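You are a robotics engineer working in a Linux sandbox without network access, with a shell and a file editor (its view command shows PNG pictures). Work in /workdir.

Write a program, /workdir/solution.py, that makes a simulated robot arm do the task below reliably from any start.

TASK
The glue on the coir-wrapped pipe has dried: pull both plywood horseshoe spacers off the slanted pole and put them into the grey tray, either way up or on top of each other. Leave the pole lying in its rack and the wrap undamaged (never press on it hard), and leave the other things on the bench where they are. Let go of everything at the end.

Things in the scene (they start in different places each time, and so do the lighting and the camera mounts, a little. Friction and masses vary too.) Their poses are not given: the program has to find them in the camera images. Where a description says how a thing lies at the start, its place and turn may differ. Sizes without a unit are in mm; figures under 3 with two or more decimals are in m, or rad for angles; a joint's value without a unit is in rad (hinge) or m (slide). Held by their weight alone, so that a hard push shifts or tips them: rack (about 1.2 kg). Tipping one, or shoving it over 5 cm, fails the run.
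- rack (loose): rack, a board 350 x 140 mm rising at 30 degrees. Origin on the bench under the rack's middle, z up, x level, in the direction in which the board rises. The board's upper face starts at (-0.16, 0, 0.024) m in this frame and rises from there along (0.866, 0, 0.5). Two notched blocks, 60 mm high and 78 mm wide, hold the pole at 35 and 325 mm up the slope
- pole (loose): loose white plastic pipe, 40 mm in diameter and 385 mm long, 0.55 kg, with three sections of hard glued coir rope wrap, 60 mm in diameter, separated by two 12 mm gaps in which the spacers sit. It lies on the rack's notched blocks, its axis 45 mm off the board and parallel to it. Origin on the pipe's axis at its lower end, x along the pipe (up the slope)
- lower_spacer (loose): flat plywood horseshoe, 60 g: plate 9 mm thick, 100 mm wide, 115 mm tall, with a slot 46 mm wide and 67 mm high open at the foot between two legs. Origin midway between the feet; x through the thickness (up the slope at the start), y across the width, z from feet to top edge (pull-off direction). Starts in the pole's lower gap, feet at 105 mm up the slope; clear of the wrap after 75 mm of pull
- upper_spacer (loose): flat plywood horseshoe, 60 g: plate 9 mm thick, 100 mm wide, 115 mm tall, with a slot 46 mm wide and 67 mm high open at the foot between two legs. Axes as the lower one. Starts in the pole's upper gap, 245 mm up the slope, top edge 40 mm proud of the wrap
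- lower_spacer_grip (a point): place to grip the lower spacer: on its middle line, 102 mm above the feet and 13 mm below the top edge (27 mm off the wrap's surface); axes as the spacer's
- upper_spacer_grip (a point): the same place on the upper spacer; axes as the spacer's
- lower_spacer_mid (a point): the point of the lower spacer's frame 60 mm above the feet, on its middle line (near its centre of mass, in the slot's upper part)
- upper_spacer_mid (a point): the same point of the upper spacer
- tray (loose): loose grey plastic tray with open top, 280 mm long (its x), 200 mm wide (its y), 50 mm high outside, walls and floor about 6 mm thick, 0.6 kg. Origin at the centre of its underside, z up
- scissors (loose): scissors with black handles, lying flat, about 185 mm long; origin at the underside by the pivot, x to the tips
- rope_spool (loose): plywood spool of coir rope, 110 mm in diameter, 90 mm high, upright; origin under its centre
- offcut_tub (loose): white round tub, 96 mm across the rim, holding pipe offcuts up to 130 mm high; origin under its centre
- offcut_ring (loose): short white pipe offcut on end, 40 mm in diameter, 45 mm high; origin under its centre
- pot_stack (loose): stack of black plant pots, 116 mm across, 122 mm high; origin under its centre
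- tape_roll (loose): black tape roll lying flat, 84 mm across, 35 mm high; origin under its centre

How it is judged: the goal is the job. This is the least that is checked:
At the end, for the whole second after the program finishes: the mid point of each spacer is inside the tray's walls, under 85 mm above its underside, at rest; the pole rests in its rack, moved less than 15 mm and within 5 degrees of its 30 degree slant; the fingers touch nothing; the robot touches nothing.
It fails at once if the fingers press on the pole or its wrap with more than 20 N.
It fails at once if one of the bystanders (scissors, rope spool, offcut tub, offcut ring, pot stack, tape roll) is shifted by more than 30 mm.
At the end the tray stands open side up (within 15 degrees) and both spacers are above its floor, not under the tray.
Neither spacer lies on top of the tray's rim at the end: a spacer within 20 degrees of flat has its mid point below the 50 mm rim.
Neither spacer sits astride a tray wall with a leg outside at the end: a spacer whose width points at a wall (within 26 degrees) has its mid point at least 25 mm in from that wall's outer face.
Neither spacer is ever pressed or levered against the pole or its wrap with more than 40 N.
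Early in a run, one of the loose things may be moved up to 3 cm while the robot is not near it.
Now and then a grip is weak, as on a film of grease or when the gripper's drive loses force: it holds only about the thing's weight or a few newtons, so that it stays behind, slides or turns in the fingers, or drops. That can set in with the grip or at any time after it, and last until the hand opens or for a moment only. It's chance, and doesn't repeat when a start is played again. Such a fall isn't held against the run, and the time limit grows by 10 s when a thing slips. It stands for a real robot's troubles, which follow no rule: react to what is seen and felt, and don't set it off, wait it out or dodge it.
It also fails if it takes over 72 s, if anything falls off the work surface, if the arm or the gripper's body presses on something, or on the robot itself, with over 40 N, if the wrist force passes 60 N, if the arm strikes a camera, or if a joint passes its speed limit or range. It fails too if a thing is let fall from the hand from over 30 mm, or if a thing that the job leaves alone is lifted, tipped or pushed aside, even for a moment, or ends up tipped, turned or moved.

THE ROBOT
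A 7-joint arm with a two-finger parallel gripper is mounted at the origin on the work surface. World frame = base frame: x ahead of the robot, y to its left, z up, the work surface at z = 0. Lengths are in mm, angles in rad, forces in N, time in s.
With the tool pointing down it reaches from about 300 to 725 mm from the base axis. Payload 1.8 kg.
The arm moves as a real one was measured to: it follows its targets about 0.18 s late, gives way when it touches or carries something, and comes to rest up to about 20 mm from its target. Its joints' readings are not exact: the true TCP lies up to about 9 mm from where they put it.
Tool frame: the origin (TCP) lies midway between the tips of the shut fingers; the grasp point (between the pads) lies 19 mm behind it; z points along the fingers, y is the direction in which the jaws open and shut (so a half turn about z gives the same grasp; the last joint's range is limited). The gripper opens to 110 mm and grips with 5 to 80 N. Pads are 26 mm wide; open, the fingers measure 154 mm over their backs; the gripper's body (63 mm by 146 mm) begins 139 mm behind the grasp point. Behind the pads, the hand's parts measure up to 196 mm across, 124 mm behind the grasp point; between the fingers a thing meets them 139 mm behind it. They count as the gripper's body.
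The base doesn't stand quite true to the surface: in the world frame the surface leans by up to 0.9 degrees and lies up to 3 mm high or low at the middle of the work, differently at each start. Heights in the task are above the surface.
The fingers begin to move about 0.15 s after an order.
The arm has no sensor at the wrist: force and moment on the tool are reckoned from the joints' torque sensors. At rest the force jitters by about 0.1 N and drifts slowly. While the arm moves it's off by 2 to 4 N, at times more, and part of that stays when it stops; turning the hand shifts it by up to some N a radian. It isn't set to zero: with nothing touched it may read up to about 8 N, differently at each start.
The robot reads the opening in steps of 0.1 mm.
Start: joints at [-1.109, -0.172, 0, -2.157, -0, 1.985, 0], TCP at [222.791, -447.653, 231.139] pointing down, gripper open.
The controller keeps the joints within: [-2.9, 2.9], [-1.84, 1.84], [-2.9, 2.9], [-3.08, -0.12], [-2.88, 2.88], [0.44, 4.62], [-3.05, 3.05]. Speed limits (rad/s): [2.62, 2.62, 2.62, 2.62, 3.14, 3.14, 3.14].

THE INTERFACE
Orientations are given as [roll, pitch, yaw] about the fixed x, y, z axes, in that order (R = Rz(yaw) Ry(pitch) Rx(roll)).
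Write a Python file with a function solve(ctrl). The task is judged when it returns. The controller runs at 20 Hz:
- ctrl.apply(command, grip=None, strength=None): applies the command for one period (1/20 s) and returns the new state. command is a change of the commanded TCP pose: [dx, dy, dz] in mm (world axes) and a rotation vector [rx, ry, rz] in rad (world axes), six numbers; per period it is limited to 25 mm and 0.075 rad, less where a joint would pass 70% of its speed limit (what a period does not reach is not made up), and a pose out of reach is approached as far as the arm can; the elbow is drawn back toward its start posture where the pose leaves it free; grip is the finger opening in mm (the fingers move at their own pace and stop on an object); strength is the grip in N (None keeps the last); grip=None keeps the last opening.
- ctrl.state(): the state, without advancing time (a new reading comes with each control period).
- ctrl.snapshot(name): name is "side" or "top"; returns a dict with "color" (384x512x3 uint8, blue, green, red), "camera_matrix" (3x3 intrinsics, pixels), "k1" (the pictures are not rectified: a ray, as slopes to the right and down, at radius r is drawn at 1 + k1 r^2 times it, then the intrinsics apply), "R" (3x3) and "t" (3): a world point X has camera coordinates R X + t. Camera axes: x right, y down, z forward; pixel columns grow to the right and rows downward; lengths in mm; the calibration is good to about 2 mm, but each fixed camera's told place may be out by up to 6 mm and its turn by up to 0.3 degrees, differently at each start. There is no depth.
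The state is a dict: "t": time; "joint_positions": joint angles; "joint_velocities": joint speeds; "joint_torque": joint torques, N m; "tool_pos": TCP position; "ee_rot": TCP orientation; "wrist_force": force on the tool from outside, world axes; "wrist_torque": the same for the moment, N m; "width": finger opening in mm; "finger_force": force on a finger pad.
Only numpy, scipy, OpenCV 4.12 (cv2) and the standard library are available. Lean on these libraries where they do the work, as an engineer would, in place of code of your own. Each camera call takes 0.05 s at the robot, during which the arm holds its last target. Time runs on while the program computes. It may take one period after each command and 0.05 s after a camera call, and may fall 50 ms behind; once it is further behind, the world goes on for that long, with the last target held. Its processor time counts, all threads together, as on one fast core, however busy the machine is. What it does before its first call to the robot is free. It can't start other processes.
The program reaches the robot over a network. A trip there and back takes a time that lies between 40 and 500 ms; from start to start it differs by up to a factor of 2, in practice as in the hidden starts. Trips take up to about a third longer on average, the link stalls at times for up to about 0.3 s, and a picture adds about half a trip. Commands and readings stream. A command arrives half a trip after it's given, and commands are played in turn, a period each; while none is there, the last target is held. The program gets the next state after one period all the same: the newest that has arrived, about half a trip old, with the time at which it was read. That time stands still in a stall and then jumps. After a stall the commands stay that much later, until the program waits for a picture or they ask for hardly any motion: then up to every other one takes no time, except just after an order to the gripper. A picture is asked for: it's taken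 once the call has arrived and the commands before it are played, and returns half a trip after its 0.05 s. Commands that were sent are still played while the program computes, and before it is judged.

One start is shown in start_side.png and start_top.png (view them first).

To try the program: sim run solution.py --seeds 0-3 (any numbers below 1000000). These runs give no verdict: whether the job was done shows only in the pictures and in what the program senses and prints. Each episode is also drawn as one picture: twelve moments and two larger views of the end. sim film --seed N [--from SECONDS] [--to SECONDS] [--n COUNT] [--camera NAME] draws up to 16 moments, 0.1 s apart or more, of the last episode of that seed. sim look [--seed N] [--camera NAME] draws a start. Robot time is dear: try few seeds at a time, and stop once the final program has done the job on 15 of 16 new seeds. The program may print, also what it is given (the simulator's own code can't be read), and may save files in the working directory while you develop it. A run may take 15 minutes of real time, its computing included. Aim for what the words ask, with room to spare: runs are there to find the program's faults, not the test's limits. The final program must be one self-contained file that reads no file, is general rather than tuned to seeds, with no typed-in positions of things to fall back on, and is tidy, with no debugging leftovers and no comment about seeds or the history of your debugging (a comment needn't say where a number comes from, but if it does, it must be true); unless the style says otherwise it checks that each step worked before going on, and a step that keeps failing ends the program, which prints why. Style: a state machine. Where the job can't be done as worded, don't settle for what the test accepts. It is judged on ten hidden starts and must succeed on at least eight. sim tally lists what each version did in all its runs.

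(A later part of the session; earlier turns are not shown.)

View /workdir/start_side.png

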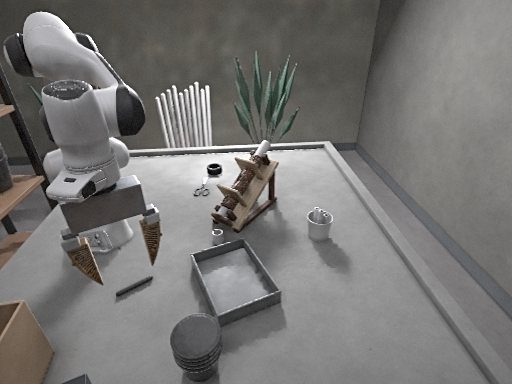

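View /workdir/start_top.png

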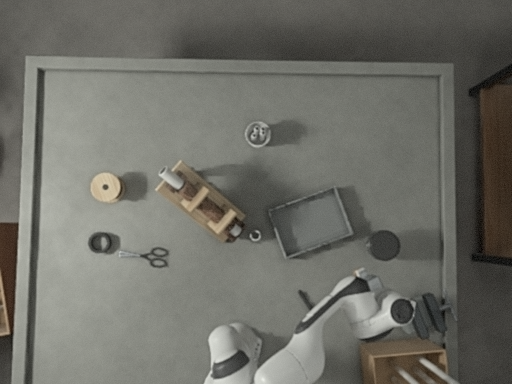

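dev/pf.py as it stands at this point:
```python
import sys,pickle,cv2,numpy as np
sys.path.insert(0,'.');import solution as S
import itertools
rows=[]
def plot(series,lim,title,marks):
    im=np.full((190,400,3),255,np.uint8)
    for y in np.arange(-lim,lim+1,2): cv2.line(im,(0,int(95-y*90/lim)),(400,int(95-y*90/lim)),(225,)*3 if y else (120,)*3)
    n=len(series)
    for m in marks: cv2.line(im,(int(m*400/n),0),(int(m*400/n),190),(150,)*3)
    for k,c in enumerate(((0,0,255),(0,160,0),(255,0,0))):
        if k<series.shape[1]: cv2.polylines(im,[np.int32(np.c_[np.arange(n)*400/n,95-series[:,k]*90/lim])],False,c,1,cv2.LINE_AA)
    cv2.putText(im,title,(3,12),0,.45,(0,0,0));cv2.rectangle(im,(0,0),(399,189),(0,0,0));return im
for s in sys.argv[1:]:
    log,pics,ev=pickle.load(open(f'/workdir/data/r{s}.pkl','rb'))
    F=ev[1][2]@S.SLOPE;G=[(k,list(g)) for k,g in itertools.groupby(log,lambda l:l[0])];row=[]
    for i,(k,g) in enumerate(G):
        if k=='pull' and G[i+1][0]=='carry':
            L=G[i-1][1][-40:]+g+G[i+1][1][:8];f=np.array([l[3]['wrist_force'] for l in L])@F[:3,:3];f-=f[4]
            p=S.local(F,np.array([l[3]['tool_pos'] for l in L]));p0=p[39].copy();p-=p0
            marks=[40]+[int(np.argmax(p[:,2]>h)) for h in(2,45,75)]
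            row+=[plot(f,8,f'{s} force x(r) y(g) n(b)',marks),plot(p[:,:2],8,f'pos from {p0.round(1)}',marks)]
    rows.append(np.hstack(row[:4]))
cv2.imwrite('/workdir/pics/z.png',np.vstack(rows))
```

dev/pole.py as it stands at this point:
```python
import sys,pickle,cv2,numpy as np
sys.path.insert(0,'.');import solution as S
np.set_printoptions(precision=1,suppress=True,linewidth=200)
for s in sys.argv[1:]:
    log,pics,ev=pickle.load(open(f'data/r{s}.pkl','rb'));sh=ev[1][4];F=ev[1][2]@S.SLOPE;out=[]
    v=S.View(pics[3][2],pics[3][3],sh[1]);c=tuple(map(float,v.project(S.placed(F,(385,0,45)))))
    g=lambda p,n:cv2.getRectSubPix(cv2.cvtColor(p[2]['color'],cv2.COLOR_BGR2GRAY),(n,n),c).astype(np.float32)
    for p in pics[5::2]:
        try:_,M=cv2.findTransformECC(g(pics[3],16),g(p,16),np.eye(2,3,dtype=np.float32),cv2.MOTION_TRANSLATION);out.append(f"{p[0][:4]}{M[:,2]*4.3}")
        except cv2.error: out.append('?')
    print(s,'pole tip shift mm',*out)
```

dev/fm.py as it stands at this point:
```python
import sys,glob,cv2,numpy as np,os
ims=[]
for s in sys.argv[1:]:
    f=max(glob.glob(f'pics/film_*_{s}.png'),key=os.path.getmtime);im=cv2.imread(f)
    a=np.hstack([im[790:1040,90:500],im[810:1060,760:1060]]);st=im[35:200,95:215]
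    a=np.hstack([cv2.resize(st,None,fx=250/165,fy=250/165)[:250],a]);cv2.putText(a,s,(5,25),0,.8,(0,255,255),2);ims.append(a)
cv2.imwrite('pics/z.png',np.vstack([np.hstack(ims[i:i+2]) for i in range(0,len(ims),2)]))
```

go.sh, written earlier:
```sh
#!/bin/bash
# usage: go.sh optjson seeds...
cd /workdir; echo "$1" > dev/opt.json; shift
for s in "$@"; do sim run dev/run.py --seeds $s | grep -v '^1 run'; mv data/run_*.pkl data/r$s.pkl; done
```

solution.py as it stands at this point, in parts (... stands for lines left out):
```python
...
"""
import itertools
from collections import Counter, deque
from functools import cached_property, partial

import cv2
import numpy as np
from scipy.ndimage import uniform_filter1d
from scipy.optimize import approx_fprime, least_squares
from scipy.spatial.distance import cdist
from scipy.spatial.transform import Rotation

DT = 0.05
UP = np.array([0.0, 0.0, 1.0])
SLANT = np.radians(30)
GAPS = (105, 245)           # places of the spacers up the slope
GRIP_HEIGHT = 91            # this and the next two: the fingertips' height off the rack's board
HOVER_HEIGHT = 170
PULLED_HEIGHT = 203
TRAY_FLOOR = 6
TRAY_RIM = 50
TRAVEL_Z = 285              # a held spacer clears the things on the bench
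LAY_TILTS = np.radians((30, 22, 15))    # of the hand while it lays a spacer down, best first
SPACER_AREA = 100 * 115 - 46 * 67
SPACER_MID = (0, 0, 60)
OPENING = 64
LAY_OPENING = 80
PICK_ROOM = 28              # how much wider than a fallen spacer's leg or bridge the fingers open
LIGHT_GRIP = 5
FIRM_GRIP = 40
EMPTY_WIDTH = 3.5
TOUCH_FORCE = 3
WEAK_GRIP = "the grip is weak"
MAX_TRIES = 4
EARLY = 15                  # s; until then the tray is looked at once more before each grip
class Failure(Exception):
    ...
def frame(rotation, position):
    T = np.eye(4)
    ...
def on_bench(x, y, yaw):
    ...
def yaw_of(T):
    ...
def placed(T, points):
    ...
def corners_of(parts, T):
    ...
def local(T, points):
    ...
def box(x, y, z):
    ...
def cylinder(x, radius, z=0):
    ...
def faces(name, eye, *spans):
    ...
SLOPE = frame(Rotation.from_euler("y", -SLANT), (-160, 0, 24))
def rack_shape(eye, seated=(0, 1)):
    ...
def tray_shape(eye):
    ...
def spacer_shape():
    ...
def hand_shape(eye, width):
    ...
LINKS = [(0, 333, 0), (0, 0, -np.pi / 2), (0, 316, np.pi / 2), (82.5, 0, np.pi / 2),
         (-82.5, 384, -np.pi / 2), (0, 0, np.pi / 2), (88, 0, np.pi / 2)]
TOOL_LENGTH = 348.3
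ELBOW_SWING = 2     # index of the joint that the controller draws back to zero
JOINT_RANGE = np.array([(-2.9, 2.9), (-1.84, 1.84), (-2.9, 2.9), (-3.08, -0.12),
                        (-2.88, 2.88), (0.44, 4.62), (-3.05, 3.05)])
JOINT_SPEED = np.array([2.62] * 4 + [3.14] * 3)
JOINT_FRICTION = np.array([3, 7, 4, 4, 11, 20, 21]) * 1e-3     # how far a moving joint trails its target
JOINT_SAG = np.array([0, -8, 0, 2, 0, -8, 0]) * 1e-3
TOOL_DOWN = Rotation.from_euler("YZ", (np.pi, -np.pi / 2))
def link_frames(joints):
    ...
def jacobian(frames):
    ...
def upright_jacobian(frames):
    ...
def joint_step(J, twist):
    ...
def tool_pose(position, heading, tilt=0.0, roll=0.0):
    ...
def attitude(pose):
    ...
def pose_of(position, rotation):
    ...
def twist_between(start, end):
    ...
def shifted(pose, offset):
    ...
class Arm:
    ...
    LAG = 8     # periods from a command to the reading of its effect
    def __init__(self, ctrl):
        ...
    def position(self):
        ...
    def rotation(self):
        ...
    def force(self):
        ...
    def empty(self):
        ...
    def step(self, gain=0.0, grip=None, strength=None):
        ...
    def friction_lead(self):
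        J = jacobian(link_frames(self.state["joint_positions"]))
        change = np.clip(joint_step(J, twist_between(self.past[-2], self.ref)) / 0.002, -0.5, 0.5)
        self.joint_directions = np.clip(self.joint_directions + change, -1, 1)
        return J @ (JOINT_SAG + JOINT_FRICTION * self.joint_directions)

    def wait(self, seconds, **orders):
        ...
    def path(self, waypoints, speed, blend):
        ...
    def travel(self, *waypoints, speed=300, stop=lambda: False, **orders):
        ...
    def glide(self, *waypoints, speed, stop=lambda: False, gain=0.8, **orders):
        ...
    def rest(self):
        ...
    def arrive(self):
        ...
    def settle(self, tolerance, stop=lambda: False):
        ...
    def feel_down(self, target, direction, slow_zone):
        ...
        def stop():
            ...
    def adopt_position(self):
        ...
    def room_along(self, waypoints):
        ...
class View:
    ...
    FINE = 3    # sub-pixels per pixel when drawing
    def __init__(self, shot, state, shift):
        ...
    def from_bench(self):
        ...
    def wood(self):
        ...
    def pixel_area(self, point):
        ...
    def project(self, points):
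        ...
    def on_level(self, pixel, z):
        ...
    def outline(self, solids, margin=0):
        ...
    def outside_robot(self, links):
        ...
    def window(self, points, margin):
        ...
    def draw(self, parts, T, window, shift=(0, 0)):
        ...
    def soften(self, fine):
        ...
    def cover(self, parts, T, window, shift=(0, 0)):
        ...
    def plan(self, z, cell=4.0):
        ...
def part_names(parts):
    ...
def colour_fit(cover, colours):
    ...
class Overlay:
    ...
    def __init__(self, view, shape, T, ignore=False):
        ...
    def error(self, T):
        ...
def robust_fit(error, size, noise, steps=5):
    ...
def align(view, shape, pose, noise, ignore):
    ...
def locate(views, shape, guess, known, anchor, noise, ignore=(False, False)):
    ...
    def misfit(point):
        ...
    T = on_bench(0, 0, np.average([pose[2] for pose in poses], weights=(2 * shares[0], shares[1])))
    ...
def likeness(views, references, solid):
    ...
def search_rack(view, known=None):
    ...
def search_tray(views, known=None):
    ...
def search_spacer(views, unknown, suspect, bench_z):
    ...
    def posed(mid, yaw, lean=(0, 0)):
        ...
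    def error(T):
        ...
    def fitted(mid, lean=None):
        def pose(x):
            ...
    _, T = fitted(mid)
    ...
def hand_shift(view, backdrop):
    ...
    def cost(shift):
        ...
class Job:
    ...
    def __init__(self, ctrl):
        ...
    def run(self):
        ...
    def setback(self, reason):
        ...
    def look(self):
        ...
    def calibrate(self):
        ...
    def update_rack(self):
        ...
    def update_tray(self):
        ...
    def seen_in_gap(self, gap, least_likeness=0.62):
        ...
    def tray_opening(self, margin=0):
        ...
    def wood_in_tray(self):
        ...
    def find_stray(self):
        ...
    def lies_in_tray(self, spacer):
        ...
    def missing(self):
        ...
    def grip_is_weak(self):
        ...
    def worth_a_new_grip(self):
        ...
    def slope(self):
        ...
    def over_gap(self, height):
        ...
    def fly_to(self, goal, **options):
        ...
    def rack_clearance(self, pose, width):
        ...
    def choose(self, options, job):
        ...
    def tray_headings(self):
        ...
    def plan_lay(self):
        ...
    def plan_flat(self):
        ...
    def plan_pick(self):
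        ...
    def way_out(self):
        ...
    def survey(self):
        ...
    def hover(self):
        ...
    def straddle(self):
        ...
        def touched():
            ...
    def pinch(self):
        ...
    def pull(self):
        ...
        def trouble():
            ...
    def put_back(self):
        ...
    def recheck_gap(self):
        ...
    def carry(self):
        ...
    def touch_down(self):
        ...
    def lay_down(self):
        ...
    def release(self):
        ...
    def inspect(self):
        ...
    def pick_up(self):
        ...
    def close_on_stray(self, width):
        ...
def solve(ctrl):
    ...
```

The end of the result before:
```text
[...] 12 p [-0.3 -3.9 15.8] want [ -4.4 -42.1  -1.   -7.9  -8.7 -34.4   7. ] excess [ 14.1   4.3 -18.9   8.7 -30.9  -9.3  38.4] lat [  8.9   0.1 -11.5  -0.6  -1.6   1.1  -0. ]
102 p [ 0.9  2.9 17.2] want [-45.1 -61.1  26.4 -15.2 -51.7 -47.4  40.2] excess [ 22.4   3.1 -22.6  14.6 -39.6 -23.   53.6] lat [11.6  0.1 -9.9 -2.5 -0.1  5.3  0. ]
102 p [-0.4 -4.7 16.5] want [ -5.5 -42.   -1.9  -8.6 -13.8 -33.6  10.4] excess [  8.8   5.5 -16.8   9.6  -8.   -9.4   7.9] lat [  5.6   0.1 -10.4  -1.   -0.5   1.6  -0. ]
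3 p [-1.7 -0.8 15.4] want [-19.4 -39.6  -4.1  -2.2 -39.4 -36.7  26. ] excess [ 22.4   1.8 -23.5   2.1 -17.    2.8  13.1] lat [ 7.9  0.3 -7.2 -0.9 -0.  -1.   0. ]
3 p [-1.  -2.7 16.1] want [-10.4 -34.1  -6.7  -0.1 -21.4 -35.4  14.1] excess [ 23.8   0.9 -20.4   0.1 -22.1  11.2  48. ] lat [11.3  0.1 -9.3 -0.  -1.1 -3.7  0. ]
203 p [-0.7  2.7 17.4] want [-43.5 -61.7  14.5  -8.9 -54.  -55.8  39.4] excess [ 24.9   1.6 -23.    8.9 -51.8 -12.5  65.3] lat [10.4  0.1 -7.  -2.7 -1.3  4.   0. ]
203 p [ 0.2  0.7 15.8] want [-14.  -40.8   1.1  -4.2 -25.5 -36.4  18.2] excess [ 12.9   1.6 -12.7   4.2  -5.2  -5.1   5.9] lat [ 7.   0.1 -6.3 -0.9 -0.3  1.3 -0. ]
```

```bash
cd /workdir && cat > dev/pk.py <<'E'
import sys,pickle,numpy as np,itertools
sys.path.insert(0,'.');import solution as S
np.set_printoptions(precision=0,suppress=True,linewidth=200)
log,pics,ev=pickle.load(open(f'/workdir/data/r{sys.argv[1]}.pkl','rb'))
for a,l in list(zip(log,log[4:]))[::4]:
    if l[0] in('hover','straddle','pinch','pull'): print(l[0],round(l[3]['t'],2),np.array(l[3]['joint_positions'])*1e3,'dref',round(np.linalg.norm((l[1]-a[1])[:3])/4,2))
E
python3 dev/pk.py 12
```

```text
hover 1.35 [-1109.  -167.    -0. -2156.    -0.  1985.    -0.] dref 4.77
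hover 1.55 [-1105.  -172.     1. -2157.    10.  1974.     0.] dref 10.23
hover 1.75 [-1089.  -214.    12. -2178.    39.  1945.    12.] dref 14.63
hover 1.94 [-1057.  -305.    32. -2224.    86.  1899.    41.] dref 14.82
hover 2.15 [-1008.  -435.    59. -2292.   148.  1848.    88.] dref 14.84
hover 2.33 [ -957.  -547.    83. -2362.   206.  1822.   137.] dref 14.99
hover 2.55 [ -883.  -664.   114. -2450.   280.  1817.   205.] dref 15.0
hover 2.7 [ -823.  -736.   139. -2506.   334.  1817.   261.] dref 15.0
hover 2.95 [ -714.  -840.   190. -2579.   421.  1836.   366.] dref 15.0
hover 3.14 [ -665.  -889.   213. -2614.   456.  1868.   413.] dref 15.0
hover 3.35 [ -575.  -920.   262. -2648.   528.  1930.   497.] dref 14.99
hover 3.53 [ -468.  -936.   325. -2672.   593.  2009.   598.] dref 12.06
hover 3.74 [ -355.  -935.   399. -2690.   660.  2118.   703.] dref 8.34
hover 3.95 [ -259.  -906.   466. -2714.   717.  2253.   777.] dref 5.42
hover 4.15 [ -183.  -838.   496. -2751.   752.  2383.   800.] dref 1.17
hover 4.35 [ -126.  -764.   493. -2784.   756.  2484.   800.] dref 0.0
hover 4.55 [  -90.  -729.   469. -2796.   755.  2522.   800.] dref 0.0
hover 5.92 [  -26.  -718.   402. -2803.   703.  2546.   811.] dref 0.34
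hover 6.12 [  -24.  -718.   400. -2804.   699.  2548.   813.] dref 2.05
hover 6.33 [   -4.  -704.   383. -2804.   684.  2574.   823.] dref 2.75
hover 6.53 [   23.  -666.   364. -2804.   672.  2619.   827.] dref 2.07
straddle 6.72 [   49.  -620.   343. -2804.   660.  2665.   828.] dref 0.36
straddle 6.92 [   72.  -589.   320. -2804.   641.  2691.   836.] dref 0.87
straddle 7.12 [   92.  -579.   299. -2804.   622.  2702.   851.] dref 1.75
straddle 7.33 [  114.  -563.   282. -2804.   610.  2724.   863.] dref 1.75
straddle 7.53 [  138.  -535.   263. -2804.   600.  2753.   872.] dref 1.75
straddle 7.72 [  161.  -505.   244. -2804.   591.  2784.   879.] dref 1.75
straddle 7.92 [  185.  -477.   224. -2804.   583.  2813.   885.] dref 1.75
straddle 8.12 [  209.  -451.   204. -2804.   576.  2841.   890.] dref 1.75
straddle 8.32 [  233.  -424.   181. -2804.   571.  2869.   894.] dref 0.88
straddle 8.53 [  255.  -400.   157. -2802.   564.  2890.   899.] dref 0.0
straddle 8.72 [  271.  -388.   140. -2797.   549.  2897.   910.] dref 0.0
straddle 8.93 [  283.  -386.   125. -2797.   534.  2899.   922.] dref 0.0
straddle 9.12 [  296.  -386.   111. -2797.   520.  2901.   933.] dref 0.0
pinch 9.96 [  318.  -380.    90. -2797.   499.  2910.   952.] dref 0.0
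pinch 10.16 [  322.  -380.    86. -2797.   494.  2910.   956.] dref 0.0
pinch 10.36 [  331.  -380.    74. -2797.   482.  2911.   964.] dref 0.0
pinch 10.56 [  341.  -379.    62. -2797.   470.  2912.   973.] dref 0.0
pinch 10.76 [  350.  -378.    51. -2797.   459.  2913.   981.] dref 0.0
pinch 10.96 [  359.  -378.    41. -2797.   448.  2914.   989.] dref 0.0
pinch 11.16 [  367.  -377.    31. -2797.   438.  2918.   997.] dref 0.0
pinch 11.36 [  375.  -377.    22. -2797.   429.  2918.  1003.] dref 0.0
pinch 11.56 [  382.  -377.    13. -2797.   420.  2920.  1010.] dref 0.0
pinch 11.76 [  389.  -377.     5. -2797.   411.  2920.  1016.] dref 0.0
pull 11.96 [  395.  -377.    -3. -2797.   403.  2920.  1022.] dref 1.6
pull 12.16 [  398.  -377.    -6. -2797.   390.  2920.  1038.] dref 2.37
pull 12.36 [  398.  -379.    -6. -2797.   367.  2916.  1069.] dref 2.5
pull 12.56 [  396.  -399.    -6. -2797.   348.  2892.  1090.] dref 2.5
pull 12.76 [  386.  -434.    -6. -2797.   329.  2852.  1103.] dref 2.5
pull 12.88 [  380.  -456.    -6. -2797.   318.  2827.  1110.] dref 2.5
pull 13.16 [  368.  -509.    -6. -2804.   297.  2781.  1123.] dref 2.5
pull 13.36 [  361.  -541.    -6. -2807.   284.  2753.  1130.] dref 2.5
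pull 13.56 [  353.  -576.    -6. -2809.   271.  2719.  1138.] dref 2.5
pull 13.76 [  345.  -612.    -6. -2810.   258.  2684.  1145.] dref 2.5
pull 13.96 [  336.  -649.    -6. -2813.   245.  2645.  1153.] dref 2.5
pull 14.16 [  328.  -684.    -6. -2813.   234.  2611.  1159.] dref 2.05
hover 24.41 [ -294.   348.  -185. -2099.  -277.  2782.  -904.] dref 0.87
hover 24.62 [ -294.   320.  -182. -2106.  -277.  2763.  -906.] dref 4.77
hover 24.82 [ -297.   306.  -180. -2107.  -277.  2749.  -909.] dref 10.23
hover 25.02 [ -305.   259.  -171. -2098.  -271.  2691.  -925.] dref 13.73
hover 25.22 [ -311.   180.  -157. -2056.  -252.  2566.  -947.] dref 12.37
hover 25.42 [ -309.   102.  -125. -1989.  -232.  2392.  -915.] dref 13.33
hover 25.62 [ -283.    60.   -89. -1910.  -221.  2199.  -792.] dref 14.25
hover 25.82 [ -243.    54.   -50. -1822.  -179.  2016.  -612.] dref 13.76
hover 26.02 [ -208.    54.   -20. -1758.  -120.  1882.  -425.] dref 13.56
hover 26.22 [ -181.    54.     2. -1728.   -46.  1809.  -242.] dref 13.56
hover 26.42 [ -156.    53.    21. -1727.    36.  1789.   -59.] dref 13.56
hover 26.62 [ -130.    32.    42. -1761.   121.  1802.   121.] dref 13.56
hover 26.82 [ -100.   -28.    68. -1849.   201.  1897.   301.] dref 13.56
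hover 27.02 [  -62.  -110.   104. -1973.   274.  2024.   488.] dref 13.56
hover 27.22 [  -17.  -197.   157. -2111.   329.  2186.   691.] dref 10.61
hover 27.42 [   27.  -271.   229. -2235.   351.  2356.   908.] dref 5.68
hover 27.62 [   58.  -317.   286. -2316.   351.  2472.  1073.] dref 1.03
hover 27.82 [   76.  -337.   298. -2352.   350.  2517.  1140.] dref 0.0
hover 28.67 [  107.  -341.   264. -2360.   331.  2524.  1159.] dref 0.34
hover 28.87 [  110.  -341.   261. -2361.   329.  2524.  1161.] dref 2.05
hover 29.07 [  127.  -337.   247. -2373.   319.  2535.  1168.] dref 2.73
hover 29.27 [  147.  -316.   233. -2380.   306.  2563.  1176.] dref 2.05
straddle 29.47 [  165.  -288.   220. -2381.   295.  2591.  1183.] dref 0.34
straddle 29.66 [  182.  -271.   206. -2381.   286.  2605.  1188.] dref 0.87
straddle 29.87 [  199.  -268.   189. -2381.   277.  2610.  1194.] dref 1.75
straddle 30.07 [  214.  -259.   176. -2381.   269.  2623.  1198.] dref 1.75
straddle 30.27 [  229.  -241.   164. -2381.   263.  2644.  1201.] dref 1.75
straddle 30.47 [  243.  -223.   152. -2381.   258.  2663.  1202.] dref 1.75
straddle 30.67 [  257.  -207.   141. -2381.   255.  2682.  1202.] dref 1.75
straddle 30.87 [  271.  -191.   130. -2381.   253.  2700.  1202.] dref 1.75
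straddle 31.07 [  284.  -174.   119. -2381.   252.  2717.  1202.] dref 0.88
straddle 31.27 [  297.  -159.   109. -2381.   251.  2732.  1202.] dref 0.0
straddle 31.42 [  304.  -152.   101. -2379.   249.  2736.  1202.] dref 0.0
pinch 31.67 [  314.  -151.    91. -2377.   246.  2736.  1202.] dref 0.0
pinch 31.87 [  321.  -151.    84. -2377.   244.  2736.  1202.] dref 0.0
pinch 32.07 [  328.  -151.    77. -2377.   242.  2736.  1202.] dref 0.0
pinch 32.26 [  335.  -151.    70. -2377.   240.  2736.  1202.] dref 0.0
pinch 32.47 [  341.  -151.    63. -2377.   239.  2736.  1202.] dref 0.0
pinch 32.58 [  345.  -151.    59. -2377.   238.  2736.  1202.] dref 0.0
pinch 32.87 [  353.  -150.    52. -2376.   236.  2739.  1202.] dref 0.0
pinch 33.06 [  357.  -150.    48. -2376.   235.  2739.  1202.] dref 0.0
pinch 33.27 [  362.  -150.    43. -2376.   234.  2739.  1203.] dref 0.0
pinch 33.47 [  367.  -149.    38. -2375.   233.  2741.  1204.] dref 0.01
pull 33.67 [  371.  -149.    34. -2375.   232.  2741.  1205.] dref 1.84
pull 33.87 [  375.  -149.    30. -2375.   230.  2741.  1207.] dref 2.37
pull 34.07 [  377.  -149.    29. -2375.   219.  2741.  1224.] dref 2.5
pull 34.27 [  378.  -154.    27. -2375.   205.  2735.  1242.] dref 2.5
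pull 34.47 [  378.  -174.    20. -2374.   196.  2712.  1248.] dref 2.5
pull 34.67 [  378.  -200.    15. -2374.   190.  2683.  1252.] dref 2.5
pull 34.87 [  378.  -225.    12. -2374.   184.  2655.  1257.] dref 2.5
pull 35.07 [  378.  -249.     9. -2374.   179.  2630.  1262.] dref 2.5
pull 35.27 [  378.  -273.     5. -2374.   172.  2606.  1267.] dref 2.5
pull 35.47 [  378.  -298.    -1. -2374.   165.  2581.  1271.] dref 2.5
pull 35.65 [  378.  -320.    -3. -2374.   160.  2556.  1275.] dref 2.5
pull 35.87 [  378.  -347.    -5. -2374.   154.  2526.  1280.] dref 2.05
```

```bash
cd /workdir && cat > dev/pn.py <<'E'
import sys,pickle,numpy as np,itertools
sys.path.insert(0,'.');import solution as S
np.set_printoptions(precision=3,suppress=True,linewidth=200)
for s in sys.argv[1:]:
    log,pics,ev=pickle.load(open(f'/workdir/data/r{s}.pkl','rb'));q0=np.array([-1.109,-.172,0,-2.157,0,1.985,0])
    out=[]
    for a,b in list(zip(log,log[8:]))[::10]:
        if a[0]==b[0] and a[0] in('straddle','pinch','pull','touch_down','lay_down'):
            qa,qb=(np.array(x[3]['joint_positions']) for x in(a,b));dt=b[3]['t']-a[3]['t']
            if not .3<dt<.5: continue
            q=(qa+qb)/2;n=np.linalg.svd(S.jacobian(S.link_frames(q)))[2][-1];n*=np.sign(n[2])
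            out.append((a[0][:3],n@(q0-q),n@(qb-qa)/dt,q[2]))
    print(s,' '.join(f'{k}({e:.2f},{v:.3f},q{z:.2f})' for k,e,v,z in out))
E
python3 dev/pn.py 12 9 206
```

```text
12 str(0.53,-0.197,q0.31) str(0.61,-0.178,q0.26) str(0.67,-0.165,q0.21) str(0.73,-0.154,q0.16) pin(0.84,-0.072,q0.08) pin(0.88,-0.100,q0.06) pin(0.91,-0.087,q0.03) pul(0.97,-0.107,q-0.00) pul(1.01,-0.056,q-0.01) pul(1.03,-0.034,q-0.01) pul(1.05,-0.025,q-0.01) tou(0.95,0.103,q-0.26) tou(0.92,0.079,q-0.23) tou(0.90,0.059,q-0.21) tou(0.87,0.049,q-0.20) lay(0.83,0.043,q-0.18) lay(0.82,0.027,q-0.18) lay(0.81,0.034,q-0.18) lay(0.79,0.032,q-0.18) lay(0.79,0.006,q-0.19) lay(0.80,0.003,q-0.20) str(0.95,-0.120,q0.19) str(0.99,-0.098,q0.16) str(1.02,-0.088,q0.13) pin(1.07,-0.049,q0.08) pin(1.10,-0.046,q0.07) pin(1.11,-0.035,q0.05) pul(1.15,-0.034,q0.03) pul(1.17,-0.034,q0.02) pul(1.21,-0.021,q0.01) pul(1.24,-0.028,q0.00) tou(0.16,0.055,q-0.17) tou(0.11,0.052,q-0.15) tou(0.04,0.039,q-0.13) tou(-0.01,0.026,q-0.12) lay(-0.03,0.029,q-0.11) lay(-0.06,0.042,q-0.10) lay(-0.11,0.021,q-0.09) lay(-0.17,0.014,q-0.09) lay(-0.24,0.012,q-0.09) lay(-0.24,0.013,q-0.09) lay(-0.21,-0.000,q-0.09) lay(-0.14,0.021,q-0.09)
9 str(0.46,-0.115,q0.07) str(0.53,-0.117,q0.04) str(0.59,-0.091,q0.01) str(0.64,-0.071,q-0.01) pin(0.68,-0.018,q-0.04) pin(0.70,-0.044,q-0.05) pin(0.72,-0.035,q-0.06) pin(0.74,-0.030,q-0.08) pul(0.75,-0.029,q-0.09) pul(0.75,-0.077,q-0.10) pul(0.75,-0.028,q-0.12) pul(0.73,-0.024,q-0.13) pul(0.73,-0.021,q-0.14) tou(0.86,0.216,q-0.31) tou(0.75,0.185,q-0.24) tou(0.68,0.139,q-0.18) tou(0.62,0.119,q-0.13) tou(0.57,0.096,q-0.09) tou(0.53,0.076,q-0.06) lay(0.46,0.056,q-0.02) lay(0.44,0.046,q-0.01) lay(0.44,0.037,q0.01) lay(0.43,0.042,q0.02) lay(0.43,0.035,q0.03) lay(0.43,0.027,q0.04) lay(0.41,0.027,q0.04) str(0.50,-0.178,q0.22) str(0.58,-0.150,q0.18) str(0.66,-0.124,q0.14) str(0.71,-0.100,q0.11) pin(0.76,-0.082,q0.08) pin(0.80,-0.070,q0.05) pin(0.83,-0.059,q0.03) pul(0.88,-0.049,q-0.00) pul(0.90,-0.051,q-0.02) pul(0.91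,-0.047,q-0.04) pul(0.93,-0.052,q-0.07) tou(0.89,0.221,q-0.31) tou(0.77,0.191,q-0.23) tou(0.68,0.151,q-0.17) tou(0.62,0.116,q-0.12) tou(0.57,0.098,q-0.08) lay(0.48,0.066,q-0.03) lay(0.45,0.056,q-0.01) lay(0.44,0.046,q0.00) lay(0.43,0.045,q0.02) lay(0.43,0.035,q0.03) lay(0.42,0.029,q0.03) lay(0.41,0.027,q0.04)
206 str(0.57,-0.135,q0.08) str(0.64,-0.117,q0.05) str(0.70,-0.075,q0.02) pin(0.77,-0.040,q-0.03) pin(0.79,-0.040,q-0.04) pin(0.81,-0.034,q-0.06) pul(0.83,-0.016,q-0.07) pul(0.84,-0.068,q-0.08) pul(0.83,-0.031,q-0.09) pul(0.82,-0.032,q-0.10) tou(0.86,0.191,q-0.11) tou(0.76,0.168,q-0.05) tou(0.68,0.127,q0.01) tou(0.63,0.099,q0.05) tou(0.58,0.082,q0.08) tou(0.54,0.063,q0.10) lay(0.48,0.055,q0.14) lay(0.46,0.048,q0.15) lay(0.44,0.043,q0.15) lay(0.42,0.042,q0.16) str(0.66,-0.112,q0.17) str(0.70,-0.096,q0.13) str(0.74,-0.075,q0.11) str(0.77,-0.056,q0.09) pin(0.79,-0.044,q0.08) pin(0.81,-0.036,q0.06) pin(0.83,-0.031,q0.05) pul(0.85,-0.020,q0.03) pul(0.87,-0.035,q0.02) pul(0.89,-0.033,q0.00) pul(0.92,-0.034,q-0.02) tou(0.81,0.177,q-0.09) tou(0.72,0.157,q-0.03) tou(0.65,0.119,q0.01) tou(0.60,0.093,q0.05) tou(0.56,0.079,q0.08) tou(0.52,0.061,q0.11) lay(0.49,0.052,q0.13) lay(0.47,0.054,q0.13) lay(0.45,0.044,q0.14) lay(0.43,0.054,q0.15) lay(0.41,0.029,q0.16)
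```

```bash
cd /workdir && cp solution.py dev/sol_v11.py && python3 - <<'E'
s=open('solution.py').read()
s=s.replace('''        J = jacobian(link_frames(self.state["joint_positions"]))
        change = np.clip(joint_step(J, twist_between(self.past[-2], self.ref)) / 0.002, -0.5, 0.5)
''','''        """The tool's offset that offsets each joint's friction, whether the path or the elbow's drift turns it."""
        J = jacobian(link_frames(self.state["joint_positions"]))
        swing = null_space(J)[:, 0]
        drift = swing * (swing @ self.state["joint_velocities"]) * DT
        change = np.clip((joint_step(J, twist_between(self.past[-2], self.ref)) + drift) / 0.002, -0.5, 0.5)
''').replace("The tool's offset that offsets each joint's friction, whether the path or the elbow's drift turns it.","The tool's offset that makes up for the friction of joints turned by the path or by the elbow's drift.").replace("from scipy.ndimage","from scipy.linalg import null_space\nfrom scipy.ndimage")
open('solution.py','w').write(s)
E
echo "# drift" >> dev/run.py; for s in 12 102 206; do cp data/r$s.pkl data/r${s}old.pkl; done; dev/go.sh '{"v":0}' 12 102 206; sim tally | tail -2; python3 dev/pf.py 12 102 206; python3 dev/pole.py 12 102 206
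```

View /workdir/pics/z.png

```text
seed 12: ran (51.68 s, 1.88 s of it while the program computed)
  peaks (forces smoothed over 0.04 s; joint_speed as a share of its limit): {'wrist_N': 5.11, 'joint_speed': 0.41}
  printed:
    both spacers are in the tray
    survey 1.1 | hover 6.5 | straddle 10.0 | pinch 11.9 | pull 14.4 | carry 18.3 | touch_down 20.8 | lay_down 24.6 | hover 29.9 | straddle 32.0 | pinch 34.0 | pull 36.3 | carry 40.5 | touch_down 42.3 | lay_down 46.2 | inspect 50.3
seed 12 drawn, picture: /workdir/pics/film_58_12.png
seed 102: ran (54.52 s, 2.09 s of it while the program computed)
  peaks (forces smoothed over 0.04 s; joint_speed as a share of its limit): {'wrist_N': 4.82, 'joint_speed': 0.4}
  printed:
    both spacers are in the tray
    survey 1.3 | hover 6.9 | straddle 11.1 | pinch 13.1 | pull 15.6 | carry 19.1 | touch_down 22.2 | lay_down 26.2 | hover 31.6 | straddle 33.7 | pinch 35.7 | pull 38.2 | carry 41.7 | touch_down 44.4 | lay_down 48.4 | inspect 53.1
seed 102 drawn, picture: /workdir/pics/film_59_102.png
seed 206: ran (51.17 s, 2.3 s of it while the program computed)
  peaks (forces smoothed over 0.04 s; joint_speed as a share of its limit): {'wrist_N': 5.52, 'joint_speed': 0.52}
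  printed:
    32.0 s: the grip is weak
    both spacers are in the tray
    survey 1.0 | hover 6.1 | straddle 8.9 | pinch 10.8 | pull 13.3 | carry 15.9 | touch_down 18.9 | lay_down 22.8 | hover 27.4 | straddle 29.5 | pinch 32.5 | pinch 34.5 | pull 37.0 | carry 39.6 | touch_down 42.1 | lay_down 46.0 | inspect 49.8
seed 206 drawn, picture: /workdir/pics/film_60_206.png
version 12, dev/run.py: 3 runs, on seeds 12,102,206; peak wrist force 6 N, highest fall 4 mm, largest shift of a thing to be left alone 2 mm
The program as it stands hasn't run.
12 pole tip shift mm stra[ 0.1 -0.2] hove[-0.7  0.2] insp[ 0.6 -0.7]
102 pole tip shift mm stra[ 0.1 -0. ] hove[-0.  -0.3] insp[0.5 0. ]
206 pole tip shift mm stra[-0. -0.] hove[-0.5  0.2] insp[0.1 0. ]
```

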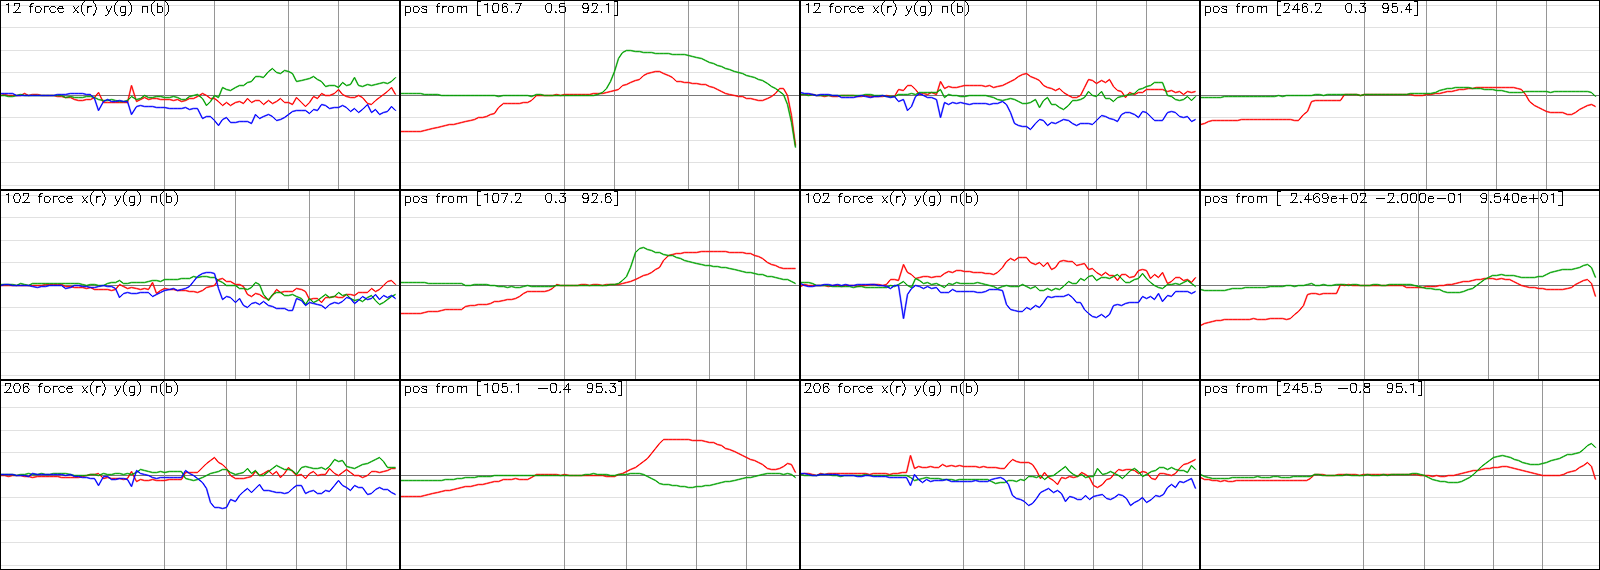

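```bash
cd /workdir && awk 'length>120' solution.py; python3 -m pyflakes solution.py 2>&1 | head; md5sum solution.py; sim run solution.py --seeds 300-303; sim tally | tail -1
```

```text
213f00afd4acc2cebc09819d57b4a5ee  solution.py
seed 300: ran (50.62 s, 2.18 s of it while the program computed)
  peaks (forces smoothed over 0.04 s; joint_speed as a share of its limit): {'wrist_N': 7.22, 'joint_speed': 0.3}
  printed:
    both spacers are in the tray
seed 301: ran (49.8 s, 1.88 s of it while the program computed)
  peaks (forces smoothed over 0.04 s; joint_speed as a share of its limit): {'wrist_N': 6.85, 'joint_speed': 0.3}
  printed:
    both spacers are in the tray
seed 302: ran (57.98 s, 2.79 s of it while the program computed)
  peaks (forces smoothed over 0.04 s; joint_speed as a share of its limit): {'wrist_N': 8.53, 'joint_speed': 0.37}
  printed:
    11.3 s: the grip is weak
    both spacers are in the tray
seed 303: ran (48.28 s, 1.77 s of it while the program computed)
  peaks (forces smoothed over 0.04 s; joint_speed as a share of its limit): {'wrist_N': 5.28, 'joint_speed': 0.26}
  printed:
    both spacers are in the tray
seed 300 drawn, picture: /workdir/pics/film_64_300.png
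seed 301 drawn, picture: /workdir/pics/film_64_301.png
seed 302 drawn, picture: /workdir/pics/film_64_302.png
seed 303 drawn, picture: /workdir/pics/film_64_303.png
4 run
version 13, solution.py as it stands: 4 runs, on seeds 300-303; peak wrist force 8 N, highest fall 0 mm, largest shift of a thing to be left alone 3 mm
```

```bash
cd /workdir && sim run solution.py --seeds 304-309 | grep -v drawn; sim tally | tail -1
```

View /workdir/pics/film_64_302.png

```text
seed 304: ran (51.7 s, 2.0 s of it while the program computed)
  peaks (forces smoothed over 0.04 s; joint_speed as a share of its limit): {'wrist_N': 5.53, 'joint_speed': 0.34}
  printed:
    both spacers are in the tray
seed 305: ran (52.39 s, 1.72 s of it while the program computed)
  peaks (forces smoothed over 0.04 s; joint_speed as a share of its limit): {'wrist_N': 6.12, 'joint_speed': 0.45}
  printed:
    both spacers are in the tray
seed 306: ran (53.28 s, 1.68 s of it while the program computed)
  peaks (forces smoothed over 0.04 s; joint_speed as a share of its limit): {'wrist_N': 4.7, 'joint_speed': 0.32}
  printed:
    33.4 s: the grip is weak
    both spacers are in the tray
seed 307: ran (52.39 s, 2.04 s of it while the program computed)
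  peaks (forces smoothed over 0.04 s; joint_speed as a share of its limit): {'wrist_N': 7.06, 'joint_speed': 0.31}
  printed:
    both spacers are in the tray
seed 308: ran (48.6 s, 1.82 s of it while the program computed)
  peaks (forces smoothed over 0.04 s; joint_speed as a share of its limit): {'wrist_N': 6.46, 'joint_speed': 0.37}
  printed:
    both spacers are in the tray
seed 309: ran (50.98 s, 2.07 s of it while the program computed)
  peaks (forces smoothed over 0.04 s; joint_speed as a share of its limit): {'wrist_N': 7.8, 'joint_speed': 0.31}
  printed:
    both spacers are in the tray
6 run
version 13, solution.py as it stands: 10 runs, on seeds 300-309; peak wrist force 8 N, highest fall 9 mm, largest shift of a thing to be left alone 3 mm
```

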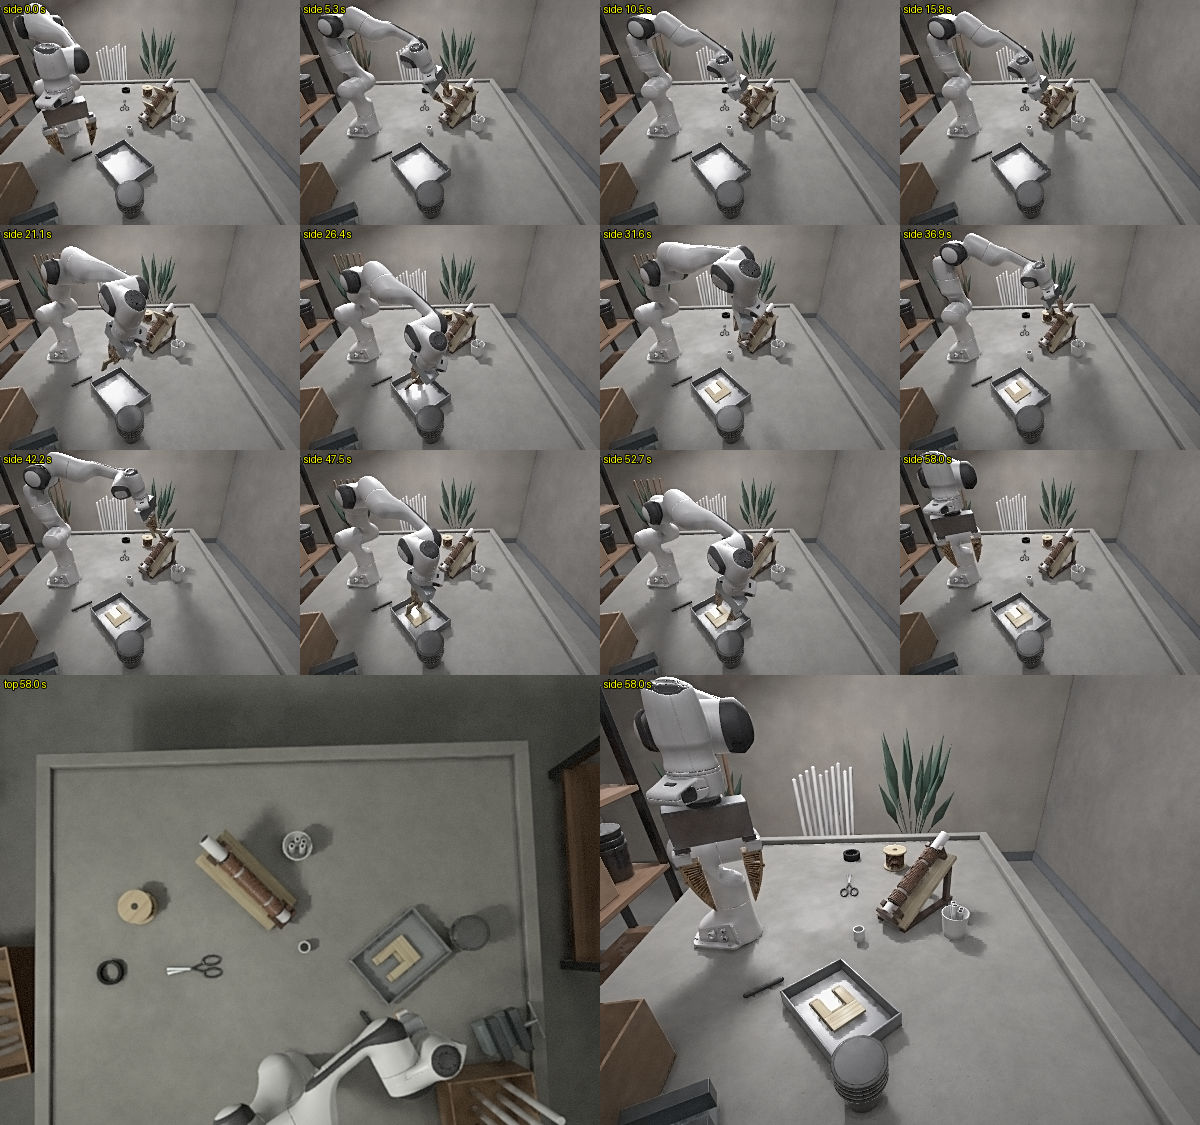

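```bash
cd /workdir && sim run solution.py --seeds 310-315 | grep -v drawn; sim tally | tail -1; python3 dev/fm.py 300 301 302 303 304 305 306 307 && cp pics/z.png pics/z1.png; python3 dev/fm.py 308 309 310 311 312 313 314 315
```

View /workdir/pics/z1.png

View /workdir/pics/z.png

```text
seed 310: ran (50.28 s, 2.03 s of it while the program computed)
  peaks (forces smoothed over 0.04 s; joint_speed as a share of its limit): {'wrist_N': 6.97, 'joint_speed': 0.3}
  printed:
    both spacers are in the tray
seed 311: ran (48.36 s, 1.78 s of it while the program computed)
  peaks (forces smoothed over 0.04 s; joint_speed as a share of its limit): {'wrist_N': 5.22, 'joint_speed': 0.3}
  printed:
    both spacers are in the tray
seed 312: ran (52.11 s, 2.1 s of it while the program computed)
  peaks (forces smoothed over 0.04 s; joint_speed as a share of its limit): {'wrist_N': 5.96, 'joint_speed': 0.28}
  printed:
    both spacers are in the tray
seed 313: ran (52.11 s, 2.04 s of it while the program computed)
  peaks (forces smoothed over 0.04 s; joint_speed as a share of its limit): {'wrist_N': 5.5, 'joint_speed': 0.26}
  printed:
    both spacers are in the tray
seed 314: ran (48.75 s, 1.91 s of it while the program computed)
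  peaks (forces smoothed over 0.04 s; joint_speed as a share of its limit): {'wrist_N': 3.41, 'joint_speed': 0.25}
  printed:
    both spacers are in the tray
seed 315: ran (51.73 s, 1.9 s of it while the program computed)
  peaks (forces smoothed over 0.04 s; joint_speed as a share of its limit): {'wrist_N': 6.1, 'joint_speed': 0.27}
  printed:
    both spacers are in the tray
6 run
version 13, solution.py as it stands: 16 runs, on seeds 300-315; peak wrist force 8 N, highest fall 9 mm, largest shift of a thing to be left alone 3 mm
```

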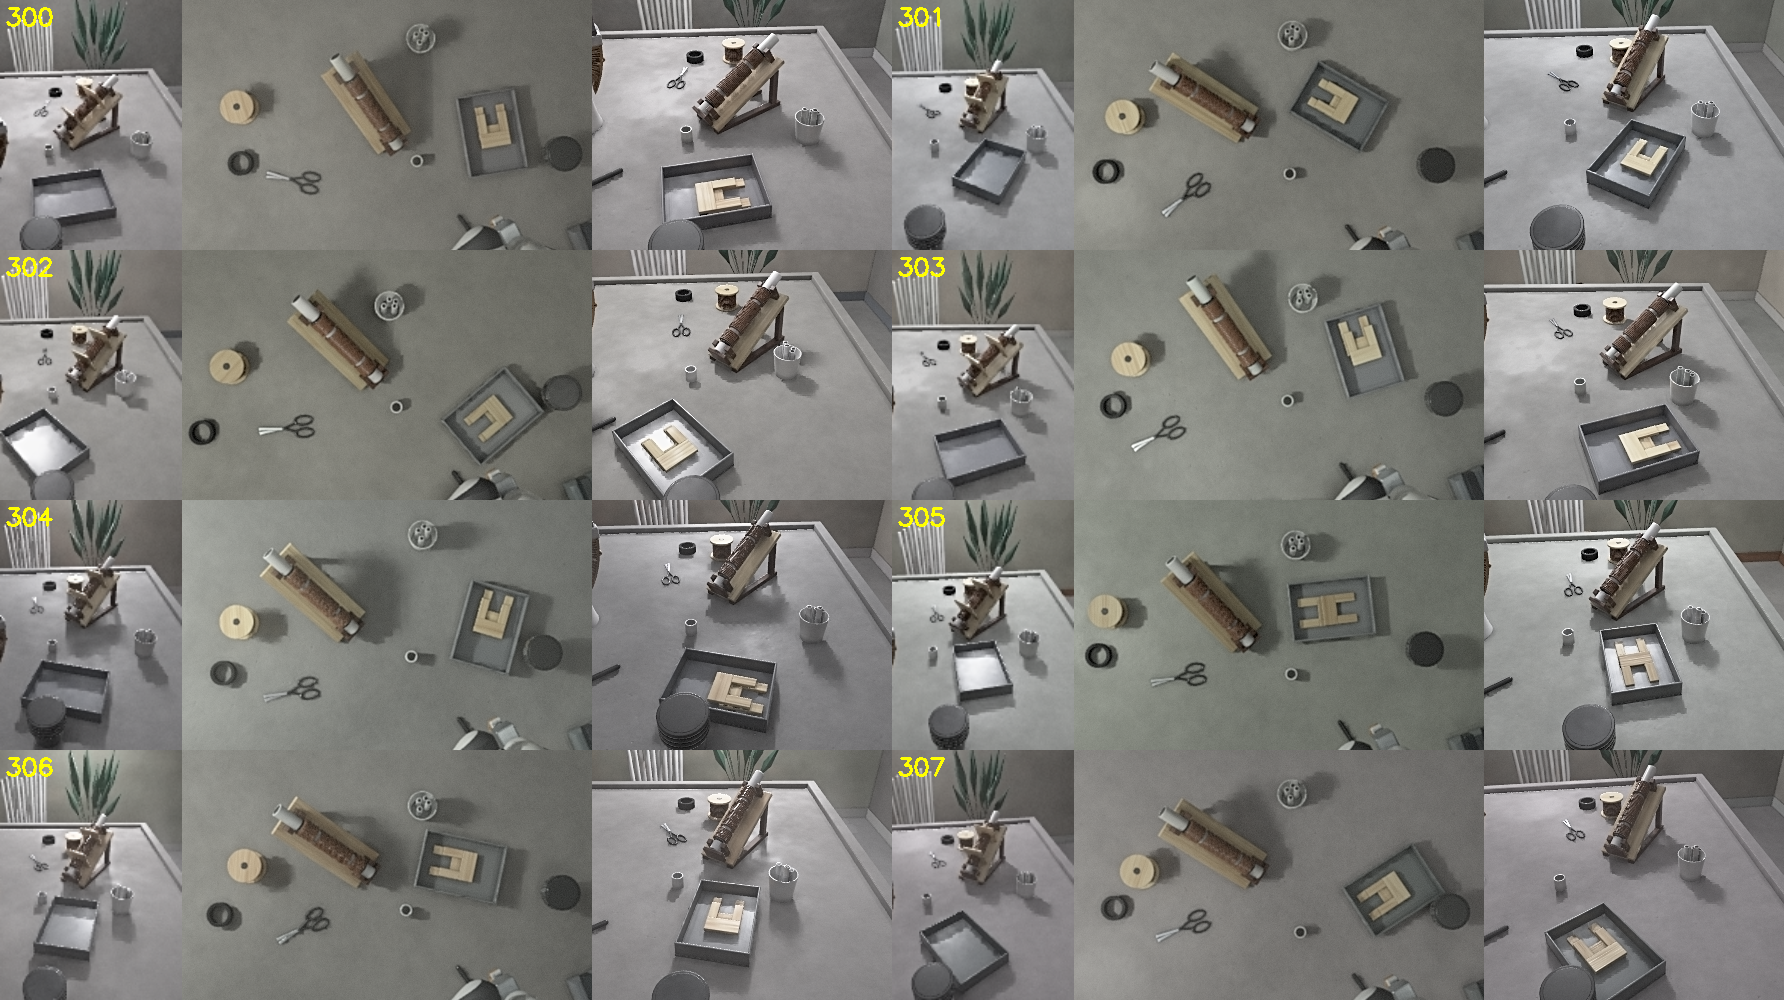

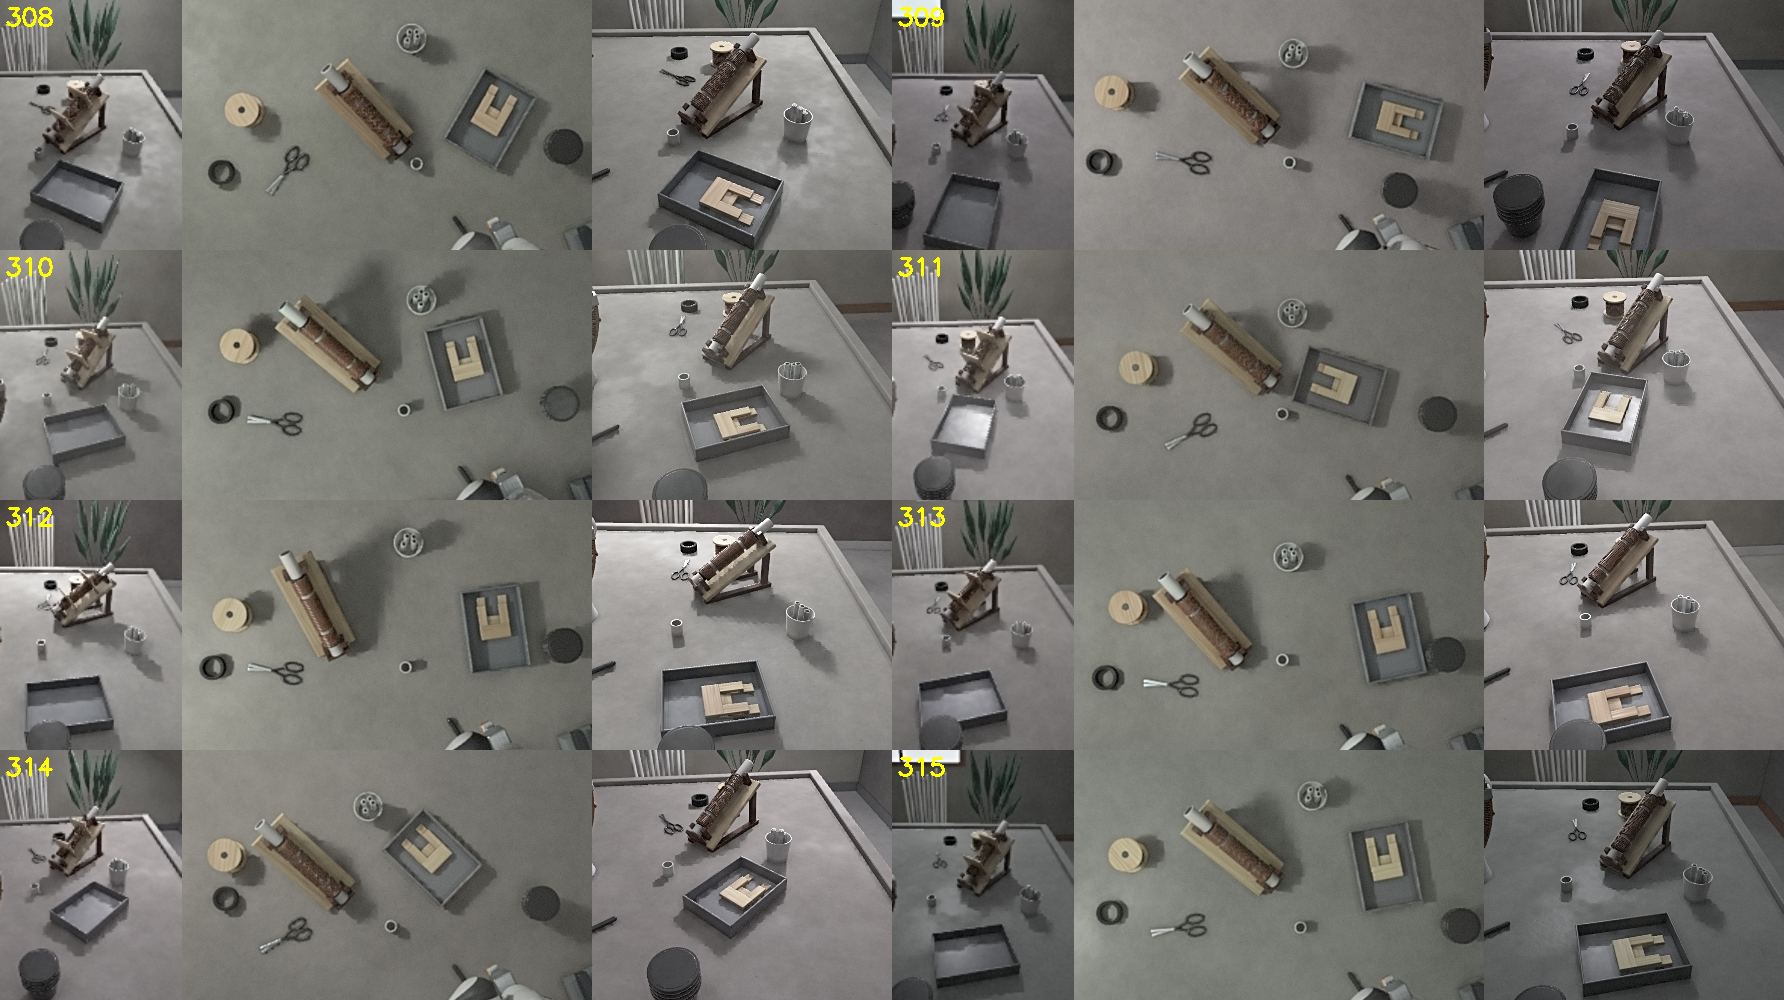

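```bash
cd /workdir && md5sum solution.py; grep -nE "seed|open\(|pickle|debug|TODO" solution.py; grep -nE "^(import|from) " solution.py; sim tally | tail -9
```

```text
213f00afd4acc2cebc09819d57b4a5ee  solution.py
7:import itertools
8:from collections import Counter, deque
9:from functools import cached_property, partial
11:import cv2
12:import numpy as np
13:from scipy.linalg import null_space
14:from scipy.ndimage import uniform_filter1d
15:from scipy.optimize import approx_fprime, least_squares
16:from scipy.spatial.distance import cdist
17:from scipy.spatial.transform import Rotation
version 5, dev/run.py: 6 runs, on seeds 2-6,9; peak wrist force 8 N, highest fall 205 mm, largest shift of a thing to be left alone 8 mm
version 6, dev/run.py: 6 runs, on seeds 7-8,10-11; peak wrist force 14 N, highest fall 162 mm, largest shift of a thing to be left alone 14 mm
version 7, dev/run.py: 6 runs, on seeds 8,12-13,102,203,206; peak wrist force 29 N, highest fall 98 mm, largest shift of a thing to be left alone 188 mm
version 8, solution.py: 4 runs, on seeds 100-103; peak wrist force 9 N, highest fall 1 mm, largest shift of a thing to be left alone 5 mm
version 9, solution.py: 8 runs, on seeds 200-207; peak wrist force 8 N, highest fall 3 mm, largest shift of a thing to be left alone 7 mm
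version 10, dev/run.py: 11 runs, on seeds 3,9,12,102,203; peak wrist force 11 N, highest fall 78 mm, largest shift of a thing to be left alone 4 mm
version 11, solution.py: 2 runs, on seeds 3,102; peak wrist force 6 N, highest fall 8 mm, largest shift of a thing to be left alone 2 mm
version 12, dev/run.py: 3 runs, on seeds 12,102,206; peak wrist force 6 N, highest fall 4 mm, largest shift of a thing to be left alone 2 mm
version 13, solution.py as it stands: 16 runs, on seeds 300-315; peak wrist force 8 N, highest fall 9 mm, largest shift of a thing to be left alone 3 mm
```

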